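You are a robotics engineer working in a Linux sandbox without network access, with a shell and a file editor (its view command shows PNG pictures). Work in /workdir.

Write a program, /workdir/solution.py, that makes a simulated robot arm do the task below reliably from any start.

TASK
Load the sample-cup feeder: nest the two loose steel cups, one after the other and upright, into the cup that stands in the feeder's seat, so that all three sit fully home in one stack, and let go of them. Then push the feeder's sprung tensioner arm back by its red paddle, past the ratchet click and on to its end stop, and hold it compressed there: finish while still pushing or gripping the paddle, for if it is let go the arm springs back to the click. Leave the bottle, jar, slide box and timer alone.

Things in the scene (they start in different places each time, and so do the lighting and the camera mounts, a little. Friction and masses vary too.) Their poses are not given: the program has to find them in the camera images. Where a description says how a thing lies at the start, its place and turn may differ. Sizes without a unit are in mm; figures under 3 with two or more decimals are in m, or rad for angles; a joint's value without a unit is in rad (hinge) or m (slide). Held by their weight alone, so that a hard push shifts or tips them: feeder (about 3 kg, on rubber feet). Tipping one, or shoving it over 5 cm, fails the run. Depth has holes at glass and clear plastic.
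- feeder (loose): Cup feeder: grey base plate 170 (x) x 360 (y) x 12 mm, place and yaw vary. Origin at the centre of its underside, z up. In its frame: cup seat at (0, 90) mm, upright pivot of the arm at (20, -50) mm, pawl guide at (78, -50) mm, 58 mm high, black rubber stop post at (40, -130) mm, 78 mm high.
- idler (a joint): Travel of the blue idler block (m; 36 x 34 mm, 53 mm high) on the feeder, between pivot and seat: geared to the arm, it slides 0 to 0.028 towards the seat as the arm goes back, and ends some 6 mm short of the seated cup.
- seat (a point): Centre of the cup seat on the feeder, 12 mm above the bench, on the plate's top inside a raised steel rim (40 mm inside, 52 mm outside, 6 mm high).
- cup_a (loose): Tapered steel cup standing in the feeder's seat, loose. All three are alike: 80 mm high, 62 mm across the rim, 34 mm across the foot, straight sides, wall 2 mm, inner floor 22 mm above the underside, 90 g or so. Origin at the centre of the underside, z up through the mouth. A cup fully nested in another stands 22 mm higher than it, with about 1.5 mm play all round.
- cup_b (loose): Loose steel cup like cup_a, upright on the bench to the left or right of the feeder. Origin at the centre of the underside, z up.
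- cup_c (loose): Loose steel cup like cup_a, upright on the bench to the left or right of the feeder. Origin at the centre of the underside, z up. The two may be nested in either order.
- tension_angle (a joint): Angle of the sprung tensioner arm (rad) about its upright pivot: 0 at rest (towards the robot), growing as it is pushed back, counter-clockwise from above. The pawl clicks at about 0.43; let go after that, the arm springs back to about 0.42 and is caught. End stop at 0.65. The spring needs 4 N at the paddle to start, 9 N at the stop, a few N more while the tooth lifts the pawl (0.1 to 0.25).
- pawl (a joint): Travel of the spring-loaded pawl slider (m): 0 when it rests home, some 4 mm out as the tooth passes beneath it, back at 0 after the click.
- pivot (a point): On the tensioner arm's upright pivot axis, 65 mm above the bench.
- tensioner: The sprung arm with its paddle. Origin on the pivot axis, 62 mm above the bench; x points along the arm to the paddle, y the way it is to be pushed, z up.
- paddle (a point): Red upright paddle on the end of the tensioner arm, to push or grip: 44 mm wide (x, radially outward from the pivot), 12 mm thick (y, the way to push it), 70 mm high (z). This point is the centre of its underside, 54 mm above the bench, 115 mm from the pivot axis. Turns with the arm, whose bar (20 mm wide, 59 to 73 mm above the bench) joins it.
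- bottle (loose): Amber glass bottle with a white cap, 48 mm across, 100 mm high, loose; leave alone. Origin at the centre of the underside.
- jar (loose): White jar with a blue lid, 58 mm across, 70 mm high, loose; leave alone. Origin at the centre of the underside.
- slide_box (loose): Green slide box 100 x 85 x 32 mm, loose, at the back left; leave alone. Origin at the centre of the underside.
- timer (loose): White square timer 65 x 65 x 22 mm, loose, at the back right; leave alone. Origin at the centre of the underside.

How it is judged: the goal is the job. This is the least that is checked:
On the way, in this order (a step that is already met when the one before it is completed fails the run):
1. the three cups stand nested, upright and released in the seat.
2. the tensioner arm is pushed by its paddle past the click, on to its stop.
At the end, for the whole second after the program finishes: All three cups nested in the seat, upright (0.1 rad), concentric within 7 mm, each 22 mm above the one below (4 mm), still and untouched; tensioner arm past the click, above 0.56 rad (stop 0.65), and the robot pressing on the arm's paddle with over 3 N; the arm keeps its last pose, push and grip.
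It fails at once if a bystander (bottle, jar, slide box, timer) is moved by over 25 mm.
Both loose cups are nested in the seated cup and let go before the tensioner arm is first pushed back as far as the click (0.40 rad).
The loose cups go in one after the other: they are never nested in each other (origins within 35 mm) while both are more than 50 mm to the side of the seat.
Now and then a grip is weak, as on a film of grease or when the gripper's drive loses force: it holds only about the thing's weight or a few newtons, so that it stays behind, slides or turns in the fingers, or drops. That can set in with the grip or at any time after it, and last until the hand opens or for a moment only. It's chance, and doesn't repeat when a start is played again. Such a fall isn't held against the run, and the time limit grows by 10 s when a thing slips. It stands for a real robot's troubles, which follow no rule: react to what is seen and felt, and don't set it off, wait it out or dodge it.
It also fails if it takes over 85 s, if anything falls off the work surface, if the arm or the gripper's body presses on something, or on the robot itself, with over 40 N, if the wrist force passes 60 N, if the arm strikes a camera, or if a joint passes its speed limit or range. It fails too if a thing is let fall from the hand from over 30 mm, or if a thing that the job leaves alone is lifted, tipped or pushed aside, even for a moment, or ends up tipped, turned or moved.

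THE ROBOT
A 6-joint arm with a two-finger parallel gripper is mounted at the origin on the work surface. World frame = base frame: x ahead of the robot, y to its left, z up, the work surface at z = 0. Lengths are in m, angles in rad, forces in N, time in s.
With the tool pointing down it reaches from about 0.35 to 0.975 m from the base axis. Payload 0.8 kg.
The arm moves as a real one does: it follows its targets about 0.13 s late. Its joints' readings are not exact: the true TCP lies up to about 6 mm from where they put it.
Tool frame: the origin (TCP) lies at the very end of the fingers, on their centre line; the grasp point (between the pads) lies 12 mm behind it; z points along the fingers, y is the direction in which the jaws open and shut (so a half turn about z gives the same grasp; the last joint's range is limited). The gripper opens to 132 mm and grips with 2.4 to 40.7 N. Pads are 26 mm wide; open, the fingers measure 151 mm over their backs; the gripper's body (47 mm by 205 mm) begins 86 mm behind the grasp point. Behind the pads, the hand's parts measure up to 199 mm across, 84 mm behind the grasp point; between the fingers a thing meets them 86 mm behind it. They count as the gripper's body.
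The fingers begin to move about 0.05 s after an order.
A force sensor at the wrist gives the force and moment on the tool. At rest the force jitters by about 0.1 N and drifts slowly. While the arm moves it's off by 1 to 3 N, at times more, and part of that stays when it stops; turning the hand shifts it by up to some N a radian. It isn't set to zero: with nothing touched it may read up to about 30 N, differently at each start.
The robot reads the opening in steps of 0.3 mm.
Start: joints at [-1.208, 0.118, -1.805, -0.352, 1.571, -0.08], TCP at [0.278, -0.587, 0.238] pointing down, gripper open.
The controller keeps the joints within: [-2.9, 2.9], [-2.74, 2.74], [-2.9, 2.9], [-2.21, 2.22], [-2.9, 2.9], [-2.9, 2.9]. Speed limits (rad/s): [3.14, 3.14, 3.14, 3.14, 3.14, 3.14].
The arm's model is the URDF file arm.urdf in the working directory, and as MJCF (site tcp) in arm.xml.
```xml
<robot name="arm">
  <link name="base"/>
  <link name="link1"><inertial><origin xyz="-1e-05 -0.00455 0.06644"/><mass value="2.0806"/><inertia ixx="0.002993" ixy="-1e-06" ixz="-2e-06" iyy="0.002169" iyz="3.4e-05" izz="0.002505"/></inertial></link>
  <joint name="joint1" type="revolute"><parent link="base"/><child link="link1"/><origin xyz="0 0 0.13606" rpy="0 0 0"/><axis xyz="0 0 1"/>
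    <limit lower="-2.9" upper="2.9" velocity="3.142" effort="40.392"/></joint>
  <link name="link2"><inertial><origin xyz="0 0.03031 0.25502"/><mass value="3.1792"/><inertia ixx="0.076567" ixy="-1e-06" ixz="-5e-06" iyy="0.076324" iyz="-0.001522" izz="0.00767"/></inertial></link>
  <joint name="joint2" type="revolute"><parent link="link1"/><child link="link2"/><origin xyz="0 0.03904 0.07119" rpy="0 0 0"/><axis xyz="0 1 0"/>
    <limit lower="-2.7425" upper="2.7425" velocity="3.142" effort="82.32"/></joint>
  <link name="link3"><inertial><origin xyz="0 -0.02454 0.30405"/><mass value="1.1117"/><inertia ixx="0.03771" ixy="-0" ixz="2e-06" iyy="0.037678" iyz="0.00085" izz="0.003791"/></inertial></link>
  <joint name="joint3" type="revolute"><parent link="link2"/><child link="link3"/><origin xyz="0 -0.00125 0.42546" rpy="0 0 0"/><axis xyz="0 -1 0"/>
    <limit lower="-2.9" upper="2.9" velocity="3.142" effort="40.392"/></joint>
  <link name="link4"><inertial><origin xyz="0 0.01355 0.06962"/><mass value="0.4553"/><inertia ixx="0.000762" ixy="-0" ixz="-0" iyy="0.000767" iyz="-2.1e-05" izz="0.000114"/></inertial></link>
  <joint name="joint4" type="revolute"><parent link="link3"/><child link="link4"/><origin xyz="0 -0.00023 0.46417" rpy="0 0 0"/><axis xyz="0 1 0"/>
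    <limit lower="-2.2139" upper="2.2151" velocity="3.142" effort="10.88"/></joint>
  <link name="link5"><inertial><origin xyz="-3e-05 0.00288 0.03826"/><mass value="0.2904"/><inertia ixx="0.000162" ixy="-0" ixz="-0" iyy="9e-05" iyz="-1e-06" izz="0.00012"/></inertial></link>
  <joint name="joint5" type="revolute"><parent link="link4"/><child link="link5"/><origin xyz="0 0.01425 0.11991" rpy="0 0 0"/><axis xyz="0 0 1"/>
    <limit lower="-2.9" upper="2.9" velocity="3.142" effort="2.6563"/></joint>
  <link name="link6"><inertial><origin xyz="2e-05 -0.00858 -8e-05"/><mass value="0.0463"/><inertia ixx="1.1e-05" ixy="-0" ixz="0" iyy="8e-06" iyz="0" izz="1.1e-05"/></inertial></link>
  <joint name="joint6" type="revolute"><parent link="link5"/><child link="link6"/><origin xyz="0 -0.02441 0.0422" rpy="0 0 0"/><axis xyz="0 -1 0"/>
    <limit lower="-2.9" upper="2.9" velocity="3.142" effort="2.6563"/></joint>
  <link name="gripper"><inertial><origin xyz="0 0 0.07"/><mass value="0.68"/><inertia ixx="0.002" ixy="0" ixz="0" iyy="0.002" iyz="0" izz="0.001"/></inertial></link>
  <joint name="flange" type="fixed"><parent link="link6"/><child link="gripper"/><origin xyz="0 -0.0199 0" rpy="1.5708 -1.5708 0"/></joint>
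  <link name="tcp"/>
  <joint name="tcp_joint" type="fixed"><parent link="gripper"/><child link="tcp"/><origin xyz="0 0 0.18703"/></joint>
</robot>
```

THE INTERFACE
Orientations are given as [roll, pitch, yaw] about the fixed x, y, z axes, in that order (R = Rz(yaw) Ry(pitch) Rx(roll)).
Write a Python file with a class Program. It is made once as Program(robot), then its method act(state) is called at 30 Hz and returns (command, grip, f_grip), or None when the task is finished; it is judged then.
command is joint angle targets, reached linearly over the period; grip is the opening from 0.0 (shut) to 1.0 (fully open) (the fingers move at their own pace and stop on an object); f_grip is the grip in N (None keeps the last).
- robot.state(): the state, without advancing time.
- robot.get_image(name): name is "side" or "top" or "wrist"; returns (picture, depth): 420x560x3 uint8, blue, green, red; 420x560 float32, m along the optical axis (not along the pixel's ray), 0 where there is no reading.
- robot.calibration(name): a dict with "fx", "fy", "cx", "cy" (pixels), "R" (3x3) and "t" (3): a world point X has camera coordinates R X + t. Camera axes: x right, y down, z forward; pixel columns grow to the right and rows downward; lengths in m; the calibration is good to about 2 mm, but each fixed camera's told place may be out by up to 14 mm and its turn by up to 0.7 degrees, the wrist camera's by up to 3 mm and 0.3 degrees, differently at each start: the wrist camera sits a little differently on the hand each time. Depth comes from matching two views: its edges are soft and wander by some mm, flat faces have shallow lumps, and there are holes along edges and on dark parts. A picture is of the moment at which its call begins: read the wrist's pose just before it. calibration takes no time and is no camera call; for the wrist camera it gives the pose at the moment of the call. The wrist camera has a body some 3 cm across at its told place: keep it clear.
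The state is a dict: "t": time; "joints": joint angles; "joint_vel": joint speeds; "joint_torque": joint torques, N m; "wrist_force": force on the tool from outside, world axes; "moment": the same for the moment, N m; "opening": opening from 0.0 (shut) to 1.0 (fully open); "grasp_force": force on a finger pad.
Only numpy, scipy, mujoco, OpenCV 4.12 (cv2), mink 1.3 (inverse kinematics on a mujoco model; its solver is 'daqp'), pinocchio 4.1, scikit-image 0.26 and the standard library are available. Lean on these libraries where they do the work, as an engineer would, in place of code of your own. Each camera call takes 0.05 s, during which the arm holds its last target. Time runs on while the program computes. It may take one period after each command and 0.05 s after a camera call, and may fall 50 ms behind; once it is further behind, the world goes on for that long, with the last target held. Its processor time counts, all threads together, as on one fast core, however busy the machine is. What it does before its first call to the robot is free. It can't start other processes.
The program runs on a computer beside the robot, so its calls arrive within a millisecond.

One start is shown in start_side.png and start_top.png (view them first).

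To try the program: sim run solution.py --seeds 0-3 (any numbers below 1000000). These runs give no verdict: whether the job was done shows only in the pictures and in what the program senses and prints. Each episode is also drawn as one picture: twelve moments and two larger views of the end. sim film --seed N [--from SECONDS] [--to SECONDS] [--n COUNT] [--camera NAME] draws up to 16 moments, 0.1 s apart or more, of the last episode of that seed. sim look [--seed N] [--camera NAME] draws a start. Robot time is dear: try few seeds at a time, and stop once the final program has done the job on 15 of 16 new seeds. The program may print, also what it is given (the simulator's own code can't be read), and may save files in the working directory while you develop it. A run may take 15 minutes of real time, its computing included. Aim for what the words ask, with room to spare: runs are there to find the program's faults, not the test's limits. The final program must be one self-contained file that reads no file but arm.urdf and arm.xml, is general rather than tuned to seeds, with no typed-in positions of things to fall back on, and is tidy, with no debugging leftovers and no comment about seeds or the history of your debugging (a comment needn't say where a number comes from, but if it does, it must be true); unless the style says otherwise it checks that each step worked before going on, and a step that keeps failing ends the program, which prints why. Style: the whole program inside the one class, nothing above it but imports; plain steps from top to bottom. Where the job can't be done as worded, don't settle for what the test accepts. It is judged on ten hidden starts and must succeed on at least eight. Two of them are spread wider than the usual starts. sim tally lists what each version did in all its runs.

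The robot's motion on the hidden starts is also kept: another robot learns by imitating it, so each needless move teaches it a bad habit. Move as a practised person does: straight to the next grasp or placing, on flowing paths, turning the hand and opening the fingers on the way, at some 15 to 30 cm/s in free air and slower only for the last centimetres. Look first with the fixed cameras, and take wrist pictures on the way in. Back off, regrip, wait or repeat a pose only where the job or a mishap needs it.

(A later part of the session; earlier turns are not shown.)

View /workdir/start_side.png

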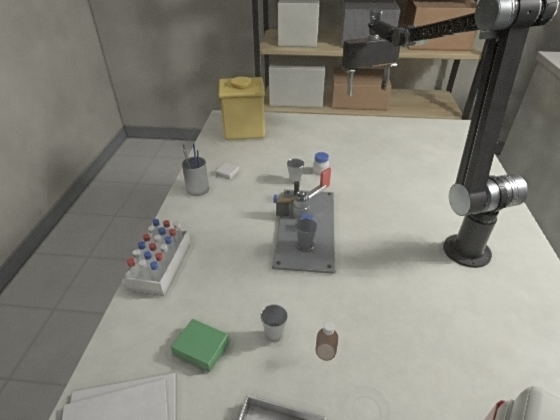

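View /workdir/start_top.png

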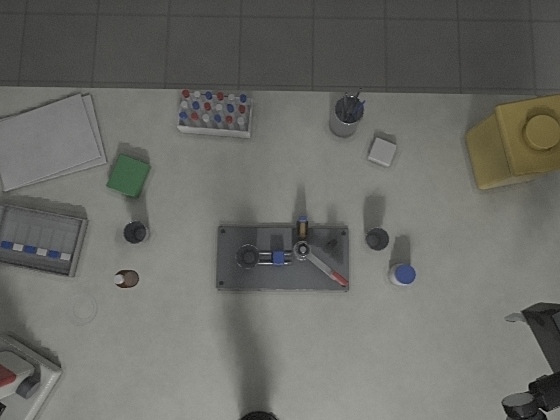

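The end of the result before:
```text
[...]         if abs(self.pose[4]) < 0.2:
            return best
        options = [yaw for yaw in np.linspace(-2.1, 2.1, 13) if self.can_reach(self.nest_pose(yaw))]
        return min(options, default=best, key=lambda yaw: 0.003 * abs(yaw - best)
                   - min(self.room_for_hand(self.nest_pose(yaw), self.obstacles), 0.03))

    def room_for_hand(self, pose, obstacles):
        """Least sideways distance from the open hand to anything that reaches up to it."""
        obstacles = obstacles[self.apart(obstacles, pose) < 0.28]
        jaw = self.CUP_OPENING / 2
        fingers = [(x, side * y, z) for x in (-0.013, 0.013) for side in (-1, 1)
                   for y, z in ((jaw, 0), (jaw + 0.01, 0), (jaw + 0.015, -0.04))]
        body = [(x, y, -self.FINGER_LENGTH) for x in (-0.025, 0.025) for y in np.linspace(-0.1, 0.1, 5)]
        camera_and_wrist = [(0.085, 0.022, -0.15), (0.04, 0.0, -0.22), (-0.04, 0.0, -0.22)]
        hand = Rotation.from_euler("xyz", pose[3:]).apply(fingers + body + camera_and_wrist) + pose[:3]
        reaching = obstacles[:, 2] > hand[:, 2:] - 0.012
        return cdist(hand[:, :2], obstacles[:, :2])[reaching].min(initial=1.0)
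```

```bash
cd /workdir; PYTHONPATH=dev python - <<'E'
from ed import Ed
e=Ed('solution.py')
e.rep("self.pose = self.goal = self.start_pose = np.r_","self.pose = self.goal = np.r_")
e.rep('''            if not self.is_holding():
                return
            if looks''','''            if left < 0.06 and (self.upward_jolt() > 6.0 or not self.is_holding()):
                self.stop_descent()
                return
            if not self.is_holding():
                return
            if looks''')
e.rep('''            if left < 0.06 and self.upward_jolt() > 6.0:
                self.stop_descent()
                return
            yield
''','''            yield
''')
e.rep('''        self.opening = self.CUP_OPENING
        yield from self.brake()
        yield from self.pause(0.2)
''','''        yield from self.brake()
        if self.gap() < 0.055:
            # The fingers may have shut inside a cup's mouth; opening them there would hook it.
            yield from self.rise_to(self.stack[2] + self.FLOOR + self.CUP_HEIGHT + 0.02)
        self.opening = self.CUP_OPENING
        yield from self.wait_until(lambda: self.gap() > 0.075, 1.0)
''')
e.rep('''        elif self.pose[2] < self.LOOKOUT_HEIGHT:
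            yield from self.follow([self.pose, np.r_[self.pose[:2], self.LOOKOUT_HEIGHT, self.pose[3:]]], self.SPEED)
''','''        yield from self.rise_to(self.LOOKOUT_HEIGHT)
''')
e.rep('''    def brake(self):''','''    def rise_to(self, height):
        if self.pose[2] < height - 0.005:
            yield from self.follow([self.pose, np.r_[self.pose[:2], height, self.pose[3:]]], self.SPEED)
            yield from self.wait_until(lambda: self.height_over_goal() > -0.008, 0.5)

    def brake(self):''')
e.save()
E
cat > dev/late.py <<'E'
import numpy as np
_n={}; exec(open('/workdir/dev/wrap.py').read(),_n); W=_n['Program']
class Program(W):
    drop=None; armed=None
    def forget_place(s,f):
        s.armed=np.random.default_rng(int(abs(s.state['wrist_force'][0])*1e6)).uniform(0.02,0.075); super().forget_place(f)
    def act(s,st):
        o=super().act(st)
        if s.armed and s.phase=='nest' and s.apart(s.pose,s.goal)<0.01 and s.height_over_goal()<s.armed:
            s.say('drop at height %.0f'%(s.armed*1e3)); s.armed=None; s.drop=st['t']
        if o and s.drop and s.drop<=st['t']<s.drop+0.13 and o[1]==0: return o[0],0.066/0.132,o[2]
        return o
E
sim run dev/late.py --seeds 30-32 2>&1 | grep -v "fit pick\|picture\|picked True\|fit nest moved"
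```

```text
seed 30: ran (17.94 s, 0.09 s of it while the program computed)
  peaks (forces smoothed over 0.04 s; joint_speed as a share of its limit): {'wrist_N': 26.44, 'joint_speed': 0.29}
  printed:
    0.00 tag 625_20 mount [-0.4 -0.2  0.1]
    5.34 drop at height 70
    The cup slipped out of the fingers.
    5.67 nested False held [ 0.7 -0.9 64.8] [  -2.1    0.7 -100. ] err [ 4.  -1.7 17. ]
    6.64   fit find moved [ 0.8  1.7 -0.6] axis [ -1.5  -0.4 100. ]
    6.64 home True 2
    12.09 drop at height 29
    12.62 home True 3
    12.62 nested True held [-0.9 -0.5 65.3] [  -0.3    0.2 -100. ] err [-3.5  1.6  2.6]
    13.81   paddle True [ 2.8  1.1 -0.6]
    14.06   paddle True [-0.3 -1.4  0.6]
    16.24 pushed True -0.057/1/-0 0.012/5/3 0.080/5/6 0.153/7/7 0.240/6/8 0.319/7/7 0.395/7/11 0.468/8/12 0.541/8/13 0.594/8/14 0.624/9/15 0.644/9/17 0.657/10/19 0.659/13/21
    16.64 held 0.661 13.9 22.3
    Done: three cups nested, tensioner held on its stop.
seed 31: ran (20.79 s, 0.11 s of it while the program computed)
  peaks (forces smoothed over 0.04 s; joint_speed as a share of its limit): {'wrist_N': 25.55, 'joint_speed': 0.45}
  printed:
    0.00 tag 502_149 mount [ 2.6  2.  -1.2]
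    6.79 drop at height 48
    7.22 home False 1
    The cup is not home in the stack.
    7.22 nested False held [ 1.6  0.1 64.7] [  -1.9   -0.5 -100. ] err [-0.7  4.1 13.7]
    7.28   fit find moved [-0.6 -3.5  3.4] axis [-22.3  -9.5  97. ]
    7.28 home False 1
    7.28   fit find moved [ -1.5  -7.  -11.1] axis [-21.4  -8.9  97.3]
    9.46   recount 2
    15.01 drop at height 20
    15.47 home True 3
    15.47 nested True held [-0.1  0.3 64.8] [   0.1   -0.8 -100. ] err [-2.5 -0.8  1.3]
    16.66   paddle True [4.5 0.7 0.2]
    16.94   paddle True [-0.2 -1.1  0.2]
    19.09 pushed True -0.033/0/1 0.028/5/7 0.099/8/8 0.174/9/12 0.268/7/11 0.351/7/13 0.435/8/13 0.510/9/17 0.575/8/17 0.612/9/19 0.632/10/19 0.647/10/19 0.661/10/19 0.665/12/22
    19.49 held 0.666 14.1 22.9
    Done: three cups nested, tensioner held on its stop.
seed 32: ran (21.54 s, 0.09 s of it while the program computed)
  peaks (forces smoothed over 0.04 s; joint_speed as a share of its limit): {'wrist_N': 23.83, 'joint_speed': 0.33}
  printed:
    0.00 tag 569_50 mount [ 2.  -0.4 -2.6]
    7.14 drop at height 64
    The cup slipped out of the fingers.
    7.47 nested False held [-3.3 -0.6 64.9] [  4.4   0.3 -99.9] err [ 3.2 -3.2 17.1]
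    8.44   fit find moved [ 1.2  0.1 -0.2] axis [ -0.8  -0.  100. ]
    8.44 home True 2
    14.03 drop at height 47
    14.53 home False 2
    The cup is not home in the stack.
    14.53 nested False held [-3.4 -0.1 65.1] [  4.5  -0.3 -99.9] err [ 0.8 -1.8 13.7]
    14.57   fit find moved [8.6 6.3 1.6] axis [ 8.9 13.1 98.7]
    14.57 home False 2
    14.57   fit find moved [  7.3   8.  -11.6] axis [ 7.4 12.1 99. ]
    16.69   recount 3
    16.74   paddle True [ 2.7 -4.6  0.3]
    17.46   paddle True [0.4 0.3 0.2]
    19.84 pushed True 0.058/4/5 0.126/7/10 0.216/5/9 0.299/6/11 0.382/5/11 0.461/6/11 0.526/7/13 0.578/7/15 0.606/8/16 0.624/7/16 0.639/8/16 0.653/8/16 0.667/8/16 0.671/11/19
    20.24 held 0.673 12.5 20.9
    Done: three cups nested, tensioner held on its stop.
3 run
```

```bash
cd /workdir; PYTHONPATH=dev python - <<'E'
from ed import Ed
e=Ed('solution.py')
e.rep('''            points, eye, _ = self.wrist_view()
            if self.sight_cup_home(points, eye):
                return None
            foot, axis = self.last_seen
''','''            # A cup that has slipped into the stack rattles for a moment before it settles.
            for _ in range(4 if self.apart(self.pose, self.stack) < 0.04 else 1):
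                points, eye, _ = self.wrist_view()
                if self.sight_cup_home(points, eye):
                    return None
                yield from self.pause(0.15)
            foot, axis = self.last_seen
''')
e.save()
E
cat > dev/off4.py <<'E'
from off import *
from scipy import ndimage
S=[]
for i in range(16):
  for k in ('top','top2'):
    d=load(i); d['top']=d[k]; p=Program(Fake(d)); p.calibrate_wrist_camera(); p.survey()
    pic,P,eye=p.fixed_view('top'); h=np.nan_to_num(P[...,2]); fs=p.apart(P,p.stack)
    hi=(h>0.108)&(fs<0.28)&(p.apart(P,p.pivot)<0.15); c=pic[hi].astype(float)
    pts=P[(P[...,2]>0.016)&(P[...,2]<0.11)]; rims=pts[pts[:,2]>0.055]; cell=.003; ed=np.arange(0,1,cell),np.arange(-.8,.8,cell)
    f=(np.histogram2d(rims[:,0],rims[:,1],ed)[0]>0).astype('f4'); r=cell*np.hypot(*np.mgrid[-11:12,-11:12]); ring,mid=(r>.024)&(r<.031),r<.018
    sc=ndimage.maximum_filter(cv2.filter2D(f,-1,ring/ring.sum()-2*mid/mid.sum()),5)
    feet=p.loose+[p.stack]
    print(i,'red',(hi&p.red(pic)).sum(),'of',hi.sum(),'ratio %.2f R %.0f'%(np.median(c[:,2]/c[:,:2].max(1)),np.median(c[:,2])),'hub',((h>0.08)&(p.apart(P,p.pivot)<0.025)).sum(),
      'ring',['%.2f'%sc[int(x[0]/cell),int((x[1]+.8)/cell)] for x in feet],'agree',['%.2f'%p.agreement(pts[p.apart(pts,x)<0.035],eye,(x,p.UP)) for x in feet],'z',np.array(feet)[:,2]*1e3,(sc>0.2).sum()//25)
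E
OMP_NUM_THREADS=1 python dev/off4.py; sed -n '/    def grasp_pose/,$p' solution.py | head -330
```

```text
0 red 49 of 56 ratio 1.76 R 115 hub 166 ring ['0.49', '0.47', '0.58'] agree ['0.80', '0.80', '0.69'] z [ 3.6  1.2 12.8] 60
0 red 49 of 61 ratio 1.74 R 115 hub 163 ring ['0.56', '0.53', '0.57'] agree ['0.80', '0.81', '0.70'] z [ 2.1  0.  11.3] 63
1 red 67 of 74 ratio 1.77 R 118 hub 173 ring ['0.44', '0.53', '0.57'] agree ['0.83', '0.83', '0.68'] z [-0.2 -0.2 13. ] 64
1 red 64 of 69 ratio 1.78 R 118 hub 168 ring ['0.44', '0.53', '0.56'] agree ['0.77', '0.82', '0.71'] z [ 0.7 -0.2 12.1] 65
2 red 71 of 72 ratio 1.73 R 114 hub 175 ring ['0.45', '0.47', '0.65'] agree ['0.82', '0.81', '0.72'] z [-0.8 -0.2 10.8] 58
2 red 70 of 77 ratio 1.73 R 115 hub 170 ring ['0.53', '0.49', '0.74'] agree ['0.78', '0.79', '0.73'] z [ 0.3  0.1 10.3] 58
3 red 59 of 67 ratio 1.75 R 102 hub 175 ring ['0.50', '0.51', '0.69'] agree ['0.82', '0.79', '0.71'] z [ 0.2  0.1 12.4] 70
3 red 52 of 66 ratio 1.71 R 106 hub 179 ring ['0.58', '0.47', '0.74'] agree ['0.83', '0.79', '0.69'] z [ 1.3  0.6 12.5] 66
4 red 49 of 52 ratio 1.79 R 82 hub 155 ring ['0.49', '0.40', '0.59'] agree ['0.78', '0.79', '0.69'] z [ 1.6  0.4 13.2] 59
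4 red 50 of 52 ratio 1.78 R 81 hub 151 ring ['0.51', '0.46', '0.56'] agree ['0.80', '0.80', '0.68'] z [-0.1 -0.8 11.6] 56
5 red 33 of 70 ratio 1.49 R 95 hub 148 ring ['0.49', '0.56', '0.55'] agree ['0.83', '0.80', '0.69'] z [ 0.5 -0.1 13. ] 62
5 red 32 of 64 ratio 1.50 R 94 hub 159 ring ['0.47', '0.50', '0.56'] agree ['0.81', '0.78', '0.69'] z [ 1.7  1.3 12.1] 60
6 red 49 of 58 ratio 1.79 R 104 hub 162 ring ['0.48', '0.55', '0.55'] agree ['0.79', '0.78', '0.69'] z [ 0.2 -0.3 12.3] 60
6 red 45 of 54 ratio 1.81 R 104 hub 143 ring ['0.50', '0.53', '0.57'] agree ['0.78', '0.85', '0.67'] z [ 1.8 -0.7 10.5] 67
7 red 70 of 74 ratio 1.80 R 114 hub 165 ring ['0.53', '0.62', '0.53'] agree ['0.81', '0.79', '0.71'] z [ 0.5 -1.3 12. ] 67
7 red 73 of 84 ratio 1.75 R 113 hub 170 ring ['0.52', '0.58', '0.56'] agree ['0.80', '0.86', '0.68'] z [ 1.5 -0.6 11.7] 64
8 red 52 of 67 ratio 1.74 R 112 hub 163 ring ['0.51', '0.51', '0.73'] agree ['0.79', '0.77', '0.73'] z [ 1.1  1.  11.4] 65
8 red 49 of 59 ratio 1.81 R 114 hub 184 ring ['0.39', '0.53', '0.76'] agree ['0.78', '0.78', '0.70'] z [-0.6  0.4 12.8] 63
9 red 60 of 68 ratio 1.70 R 111 hub 155 ring ['0.47', '0.48', '0.53'] agree ['0.85', '0.79', '0.70'] z [-0.5  0.3 11.6] 60
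9 red 63 of 73 ratio 1.69 R 112 hub 156 ring ['0.50', '0.53', '0.51'] agree ['0.80', '0.78', '0.74'] z [ 0.  2. 12.] 55
10 red 45 of 66 ratio 1.59 R 109 hub 179 ring ['0.44', '0.57', '0.57'] agree ['0.81', '0.79', '0.70'] z [ 0.1 -0.8 12.5] 57
10 red 44 of 64 ratio 1.60 R 109 hub 179 ring ['0.44', '0.59', '0.59'] agree ['0.80', '0.80', '0.70'] z [-0.7 -0.2 11.9] 59
11 red 42 of 58 ratio 1.69 R 105 hub 143 ring ['0.48', '0.55', '0.53'] agree ['0.81', '0.79', '0.70'] z [ 0.2  0.6 12. ] 63
11 red 43 of 56 ratio 1.70 R 103 hub 146 ring ['0.50', '0.55', '0.51'] agree ['0.82', '0.78', '0.73'] z [ 0.5  1.  12.5] 64
12 red 47 of 59 ratio 1.73 R 96 hub 166 ring ['0.53', '0.56', '0.50'] agree ['0.78', '0.80', '0.73'] z [ 0.3 -2.5 11.3] 61
12 red 43 of 56 ratio 1.70 R 97 hub 171 ring ['0.49', '0.58', '0.58'] agree ['0.79', '0.81', '0.66'] z [-0.1 -1.1 11.9] 57
13 red 37 of 54 ratio 1.57 R 102 hub 170 ring ['0.44', '0.51', '0.58'] agree ['0.82', '0.77', '0.71'] z [-0.   1.  12.4] 59
13 red 37 of 53 ratio 1.56 R 102 hub 166 ring ['0.42', '0.54', '0.62'] agree ['0.81', '0.78', '0.71'] z [-0.3  0.7 12.6] 58
14 red 63 of 67 ratio 1.83 R 111 hub 166 ring ['0.49', '0.56', '0.70'] agree ['0.80', '0.78', '0.74'] z [ 0.5  2.1 12. ] 66
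14 red 67 of 68 ratio 1.78 R 116 hub 177 ring ['0.45', '0.54', '0.69'] agree ['0.81', '0.82', '0.75'] z [ 0.7  0.6 11.3] 59
15 red 47 of 77 ratio 1.53 R 115 hub 173 ring ['0.46', '0.47', '0.75'] agree ['0.82', '0.79', '0.75'] z [ 0.1  0.4 12.8] 58
15 red 49 of 71 ratio 1.56 R 112 hub 186 ring ['0.48', '0.47', '0.65'] agree ['0.79', '0.79', '0.72'] z [ 0.5 -0.1 13.4] 58
    def grasp_pose(self, cup, lean, yaw):
        foot, axis = cup
        fingers = Rotation.from_euler("xyz", [np.pi, lean, yaw]).apply(self.UP)
        depth = self.LEANING_GRIP_DEPTH if lean else self.GRIP_DEPTH
        return np.r_[foot + self.CUP_HEIGHT * axis + depth * fingers, np.pi, lean, yaw]

    def yaw_to_see_stack(self, place, yaw):
        """The nearest yaw at which a cup carried from this place does not hide the stack."""
        if self.apart(place, self.stack) < 0.07:
            return yaw
        heading = self.bearing(self.stack - place[:3])
        return self.wrap(heading + np.clip(self.wrap(yaw - heading), -1.4, 1.4))

    def nest_pose(self, yaw):
        """The pose that stands the held cup upright on the floor of the stack's top cup."""
        foot, (x, y, z) = self.held
        angles = [np.arctan2(y, z) % (2 * np.pi), -np.arctan2(x, np.hypot(y, z)), yaw]
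        return np.r_[self.stack + self.FLOOR * self.UP - Rotation.from_euler("xyz", angles).apply(foot), angles]

    def push_pose(self, angle, sink=0.0):
        """The pose that lays the fingers' side on the paddle's top edge at this tensioner angle."""
        yaw = self.wrap(self.rest_bearing + np.pi / 2) + angle
        angles = [np.pi, self.PUSH_LEAN, yaw]
        edge = self.pivot + Rotation.from_euler("z", yaw).apply([-self.PADDLE_THICKNESS / 2, -self.ARM_LENGTH, 0])
        to_tcp = Rotation.from_euler("xyz", angles).apply([-self.PAD_WIDTH / 2, 0, self.PUSH_DEPTH + sink])
        return np.r_[edge + to_tcp, angles]

    # ----------------------------------------------------------------- motion

    def travel(self, goal, final_speed, hang=0.0, drop=0.06):
        """Moves up, over and down to the goal in one curve.

        A load reaches `hang` below the fingers; the way down is at least `drop` long.
        """
        start = self.pose
        if not hang and self.length((goal - start) * [1, 1, 0, 1, 1, 1]) < 0.02:
            return self.follow([start, goal], final_speed)
        height = max(self.tallest_between(start, goal) + hang + self.HEADROOM, goal[2] + drop)
        rise = np.r_[start[:2], max(height, start[2]), start[3:]]
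        over = np.r_[goal[:2], height, goal[3:]]
        return self.follow([start, rise, over, goal], final_speed)

    def tallest_between(self, start, goal):
        """The height the finger ends must clear on this line, for their own sake or the hand's."""
        things = self.things()
        distances = cdist(things[:, :2], np.linspace(start[:2], goal[:2], 40)).min(1)
        under_fingers = things[distances < 0.065, 2].max(initial=self.CUP_HEIGHT)
        under_body = things[distances < 0.13, 2].max(initial=0.0) - self.FINGER_LENGTH
        return max(under_fingers, under_body)

    def things(self):
        """Points on top of everything that stands on the bench, the growing stack included."""
        angles = np.linspace(0, 2 * np.pi, 24)
        rim = self.RIM_RADIUS * np.c_[np.cos(angles), np.sin(angles), 0 * angles] + self.CUP_HEIGHT * self.UP
        return np.vstack([self.obstacles, self.stack + rim]) if self.stacked else self.obstacles

    def follow(self, corners, final_speed):
        """Steps the pose along a rounded path, yielding the distance left.

        The caller may correct self.goal on the way: the path is eased over to it, and
        waits if too much of the correction is still to come near the end.
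        """
        planned = self.goal = corners[-1]
        if self.length(np.diff(corners, axis=0)).max() < 0.002:
            return
        poses, lefts = self.time_path(self.round_corners(corners), final_speed)
        leading, shift = np.zeros(6), np.zeros(6)
        tick = 0
        while tick < len(poses):
            step = 0.3 * (self.goal - planned - leading)
            leading += step / max(1.0, self.length(step) / (0.15 * self.DT))
            shift += 0.3 * (leading - shift)
            self.pose = poses[tick] + shift
            yield lefts[tick]
            if self.length(self.goal - planned - shift) < 0.25 * lefts[tick] + 0.0005:
                tick += 1

    def round_corners(self, corners):
        """Poses along the polyline, with its corners cut by parabolas."""
        corners = [corner for i, corner in enumerate(corners)
                   if i == 0 or self.length(corner - corners[i - 1]) > 0.001]
        u = np.linspace(0, 1, 30)[:, None]
        pieces = [corners[0]]
        for before, corner, after in zip(corners, corners[1:], corners[2:]):
            ends = []
            for leg in (before - corner, after - corner):
                size = self.length(leg)
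                vertical = abs(leg[2]) > 0.99 * size
                ends.append(corner + leg * (min(0.5, 0.05 / size) if vertical else min(0.5, 0.10 / size)))
            pieces.append((1 - u) ** 2 * ends[0] + 2 * u * (1 - u) * corner + u ** 2 * ends[1])
        return np.vstack(pieces + [corners[-1]])

    def time_path(self, path, final_speed):
        """One pose per period along the path, and the distance left at each."""
        along = np.r_[0, np.cumsum(self.length(np.diff(path, axis=0)))]
        s, step = np.linspace(0, along[-1], 400, retstep=True)
        path = np.column_stack([np.interp(s, along, column) for column in path.T])
        bend = np.gradient(np.gradient(path, step, axis=0), step, axis=0)
        curvature = ndimage.uniform_filter1d(self.length(bend), 7) + 1e-6
        speed = np.minimum(self.SPEED, np.sqrt(self.ACCELERATION / curvature))
        speed = np.where(s > s[-1] - 0.012, np.minimum(speed, final_speed), speed)
        speed[[0, -1]] = 0
        speed = np.sqrt((speed ** 2 + 2 * self.ACCELERATION * np.abs(s[:, None] - s)).min(1))
        times = np.r_[0, np.cumsum(2 * step / (speed[1:] + speed[:-1]))]
        ticks = np.interp(np.arange(0, times[-1] + 3 * self.DT, self.DT), times, s)
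        ticks = ndimage.uniform_filter1d(ticks, 5, mode="nearest")
        return np.column_stack([np.interp(ticks, s, column) for column in path.T]), s[-1] - ticks

    def rise_to(self, height):
        if self.pose[2] < height - 0.005:
            yield from self.follow([self.pose, np.r_[self.pose[:2], height, self.pose[3:]]], self.SPEED)
            yield from self.wait_until(lambda: self.height_over_goal() > -0.008, 0.5)

    def brake(self):
        while self.length(self.velocity) > 0.02:
            self.pose = self.pose + 0.65 * self.velocity * self.DT
            yield

    def stop_descent(self):
        self.pose = np.r_[self.pose[:2], self.tcp()[0][2], self.pose[3:]]
        self.velocity = np.zeros(6)

    def pause(self, seconds):
        return self.wait_until(lambda: False, seconds)

    def wait_until(self, condition, timeout):
        end = self.state["t"] + timeout
        while not condition() and self.state["t"] < end:
            yield

    def next_joints(self):
        """Joint targets for self.pose, kept well under the joints' speed limit."""
        before = self.commanded.q
        self.solve(self.commanded, self.pose, iterations=3)
        change = self.commanded.q - before
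        self.commanded.update(before + change / max(1.0, np.abs(change).max() / (self.JOINT_SPEED * self.DT)))
        return self.commanded.q

    def can_reach(self, pose):
        trial = mink.Configuration(self.commanded.model, self.commanded.q)
        for part in np.linspace(self.pose, pose, 6)[1:]:
            self.solve(trial, part, iterations=3)
        return np.abs(self.tcp_task.compute_error(trial)).max() < 0.002 and np.abs(trial.q).max() < 2.8

    def solve(self, arm, pose, iterations):
        rotation = mink.SO3.from_rpy_radians(*pose[3:])
        self.tcp_task.set_target(mink.SE3.from_rotation_and_translation(rotation, pose[:3]))
        for _ in range(iterations):
            arm.integrate_inplace(mink.solve_ik(arm, [self.tcp_task], 1.0, "daqp", 1e-5, limits=self.limits), 1.0)

    # ------------------------------------------------------------------ touch

    def tcp(self):
        """Position and rotation of the tool from the joint readings."""
        self.measured.update(self.state["joints"])
        frame = self.measured.get_transform_frame_to_world("tcp", "site")
        return frame.translation(), frame.rotation().as_matrix()

    def to_hand(self, cup):
        position, rotation = self.tcp()
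        return rotation.T @ (cup[0] - position), rotation.T @ cup[1]

    def to_world(self, cup):
        position, rotation = self.tcp()
        return position + rotation @ cup[0], rotation @ cup[1]

    def height_over_goal(self):
        return self.tcp()[0][2] - self.goal[2]

    def gap(self):
        return self.state["opening"] * self.FULL_OPENING

    def is_holding(self):
        return 0.045 < self.gap() < 0.068

    def is_firm(self):
        return self.state["grasp_force"] > 0.6 * self.GRIP_FORCE

    def upward_jolt(self):
        return self.upward_forces[-1] - np.median(self.upward_forces)

    def feel_paddle(self, unloaded):
        """The tensioner angle the fingers have reached, and their force along its arc and downward."""
        position, rotation = self.tcp()
        side = position + rotation[:, 0] * self.PAD_WIDTH / 2
        edge = side + rotation[:, 2] * (self.pivot[2] - side[2]) / rotation[2, 2]
        bearing = self.bearing(edge - self.pivot) + self.PADDLE_THICKNESS / 2 / self.ARM_LENGTH
        force = unloaded - self.state["wrist_force"]
        return self.wrap(bearing - self.rest_bearing), force @ [-np.sin(bearing), np.cos(bearing), 0], -force[2]

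    # ---------------------------------------------------------- fixed cameras

    def survey(self):
        """Maps the cups, the tensioner and everything that stands on the bench."""
        self.background = {"side": self.fixed_view("side")[1]}
        for _ in range(self.TRIES):
            picture, points, eye = self.fixed_view("top")
            feet = sorted(self.standing_cups(points, eye), key=lambda foot: foot[2])
            if len(feet) == 3 and feet[1][2] < self.PLATE_TOP / 2 < feet[2][2]:
                break
        else:
            raise RuntimeError(f"one seated and two loose cups are needed; {len(feet)} cups were seen")
        self.background["top"] = points
        self.stack, self.stacked = feet.pop(), 1  # the foot of the stack's top cup; cups in the stack
        self.loose = sorted(feet, key=lambda foot: self.apart(foot, self.pose))
        self.shifted = np.zeros(3)  # how far the wrist camera has since moved this map

        height = np.nan_to_num(points[..., 2])
        from_seat = self.apart(points, self.stack)
        paddle = points[self.red(picture) & (height > 0.108) & (from_seat < 0.28)]
        if len(paddle) < 5:
            raise RuntimeError("the red paddle is not to be seen")
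        paddle = np.median(paddle, axis=0)
        hub = points[(height > 0.08) & (np.abs(from_seat - self.SEAT_TO_PIVOT) < 0.025)
                     & (np.abs(self.apart(points, paddle) - self.ARM_LENGTH) < 0.025)]
        if len(hub) < 5:
            raise RuntimeError("the tensioner's pivot is not to be seen")
        self.pivot = np.r_[np.median(hub[:, :2], axis=0), self.PADDLE_TOP]  # level with the paddle's top
        self.rest_bearing = self.bearing(paddle - self.pivot)

        arm = (height > 0.25) | ((height > 0.18) & (self.apart(points, self.pose) < 0.16))
        solid = (height > 0.018) & ~ndimage.binary_dilation(arm, iterations=5) & (from_seat > 0.04)
        # Glass leaves a hole in the depth beside its cap: fill it in at the height of a cup's rim.
        glass = ndimage.binary_opening(np.isnan(points[..., 2]), np.ones((5, 5)))
        glass &= ndimage.binary_dilation(solid, iterations=12)
        rays = self.unproject(np.ones_like(height), self.robot.calibration("top"))[0][glass] - eye
        obstacles = np.vstack([points[solid], eye + rays * (self.CUP_HEIGHT - eye[2]) / rays[:, 2:]])
        obstacles = obstacles[np.argsort(-obstacles[:, 2])]
        _, highest = np.unique(np.round(obstacles[:, :2] / 0.006), axis=0, return_index=True)
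        self.obstacles = obstacles[highest]

    def standing_cups(self, points, eye):
        """The feet of the upright cups: hollow rings at rim height that fit the cup's shape."""
        points = points[(points[..., 2] > 0.016) & (points[..., 2] < 0.11)]
        rims = points[points[:, 2] > 0.055]
        cell = 0.003
        edges = np.arange(0.0, 1.0, cell), np.arange(-0.8, 0.8, cell)
        filled = (np.histogram2d(rims[:, 0], rims[:, 1], edges)[0] > 0).astype(np.float32)
        radius = cell * np.hypot(*np.mgrid[-11:12, -11:12])
        ring, middle = (radius > 0.024) & (radius < self.RIM_RADIUS), radius < 0.018
        score = cv2.filter2D(filled, -1, ring / ring.sum() - 2 * middle / middle.sum())
        feet = []
        for i, j in np.argwhere((score > 0.3) & (score == ndimage.maximum_filter(score, 15))):
            guess = np.array([edges[0][i] + cell / 2, edges[1][j] + cell / 2, self.PLATE_TOP / 2])
            near = points[self.apart(points, guess) < self.RIM_RADIUS + 0.004]
            cup = self.fit_cup(near, eye, (guess, self.UP), scatter=0.003)
            if (cup and abs(cup[0][2] - guess[2]) < self.PLATE_TOP and self.agreement(near, eye, cup) > 0.6
                    and all(self.apart(cup[0], foot) > self.RIM_RADIUS for foot in feet)):
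                feet.append(cup[0])
        return feet

    def forget_place(self, foot):
        """Clears a cup's first place from the map and from the fixed cameras' backgrounds."""
        self.obstacles = self.obstacles[self.apart(self.obstacles, foot) > 0.045]
        for points in self.background.values():
            points[self.apart(points, foot - self.shifted) < 0.055] = np.nan

    def recount_stack(self, points, eye):
        """Counts the stack from above: a dropped cup may have joined it or knocked it over."""
        seat = self.stack - (self.stacked - 1) * self.FLOOR * self.UP
        column = points[(self.apart(points, seat) < self.RIM_RADIUS) & (points[..., 2] < 0.18)]
        if len(column) < 300:
            return
        for count in range(3 - len(self.loose), 0, -1):
            foot = seat + (count - 1) * self.FLOOR * self.UP
            cup = self.fit_cup(column, eye, (foot, self.UP), scatter=0.003)
            if cup and np.linalg.norm(cup[0] - foot) < 0.006 and self.agreement(column, eye, cup) > 0.6:
                self.stack, self.stacked = foot, count
                return
        if column[:, 2].max() < seat[2] + self.CUP_HEIGHT - 0.014:
            self.stack, self.stacked = seat - self.FLOOR * self.UP, 0

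    def search(self, name, points, eye):
        """Of the cups that are new to this fixed camera, the one nearest to the seat."""
        distance = np.linalg.norm(points - eye, axis=-1)
        new = ~(distance > np.linalg.norm(self.background[name] - eye, axis=-1) - 0.012)
        new &= (points[..., 2] > 0.018) & (points[..., 2] < self.LOOKOUT_HEIGHT - 0.025)
        points, eye = points + self.shifted, eye + self.shifted
        if self.stacked:
            new &= (self.apart(points, self.stack) > 0.042) | (points[..., 2] > self.stack[2] + 0.085)

        labels, _ = ndimage.label(ndimage.binary_opening(new))
        cups = []
        for label in np.argsort(-np.bincount(labels.ravel())[1:])[:3] + 1:
            blob = points[labels == label]
            if len(blob) < 150 or np.percentile(blob[:, 2], 95) < 0.04:
                continue
            fits = [self.fit_cup(blob, eye, guess, tilt=True, scatter=0.003) for guess in self.resting_guesses(blob)]
            cup = max(filter(None, fits), key=lambda cup: self.agreement(blob, eye, cup), default=None)
            if cup:
                own = blob[np.linalg.norm(blob - cup[0] - 0.045 * cup[1], axis=1) < 0.048]
                if len(own) > 150 and self.agreement(own, eye, cup) > 0.65:
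                    cups.append(cup)
        return min(cups, key=lambda cup: self.apart(cup[0], self.stack), default=None)

    def resting_guesses(self, blob):
        """Cups standing, upside down and lying in eight directions under the blob's top."""
        middle, top = np.median(blob, axis=0), np.percentile(blob[:, 2], 98)
        for axis in (self.UP, -self.UP):
            yield np.r_[middle[:2], top - self.CUP_HEIGHT / 2] - self.CUP_HEIGHT / 2 * axis, axis
        for heading in np.arange(8) * np.pi / 4:
            axis = Rotation.from_euler("yz", [-np.arctan(self.TAPER), heading]).apply([1, 0, 0])
            yield np.r_[middle[:2], top - 0.035] - 0.045 * axis, axis

    def fixed_view(self, name):
        """Picture, world points (NaN in holes) and place of a fixed camera, levelled to the bench."""
        picture, depth = self.robot.get_image(name)
        points, eye = self.unproject(np.where(depth > 0, depth, np.nan), self.robot.calibration(name))
        bench = points[::6, ::6][np.abs(points[::6, ::6, 2]) < 0.04]
        terms = np.c_[bench[:, :2] - eye[:2], np.ones(len(bench))]
        plane = np.array([0, 0, np.median(bench[:, 2])])
        for tolerance in (0.015, 0.008, 0.004, 0.003, 0.003):
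            flat = np.abs(bench[:, 2] - terms @ plane) < tolerance
            plane = np.linalg.lstsq(terms[flat], bench[flat, 2], rcond=None)[0]
        level = Rotation.from_rotvec([-plane[1], plane[0], 0]).as_matrix()
        lowered = eye - plane[2] * self.UP
        return picture, (points - eye) @ level.T + lowered, lowered

    # ----------------------------------------------------------- wrist camera

    def calibrate_wrist_camera(self):
        """Takes out the error in the camera's told place by looking at the open pads."""
        self.mount_error = np.zeros(3)
        points = self.wrist_view(keep_edges=True)[0]
        position, rotation = self.tcp()
        points = (points - position) @ rotation
        pads = points[(points[:, 2] > -0.02) & (points[:, 2] < -0.006)]
        x = np.percentile(pads[:, 0], [5, 95]).mean()
        y = (np.median(pads[pads[:, 1] < 0, 1]) + np.median(pads[pads[:, 1] > 0, 1])) / 2
        z = np.percentile(points[points[:, 2] < 0.01, 2], 99) + 0.002
```

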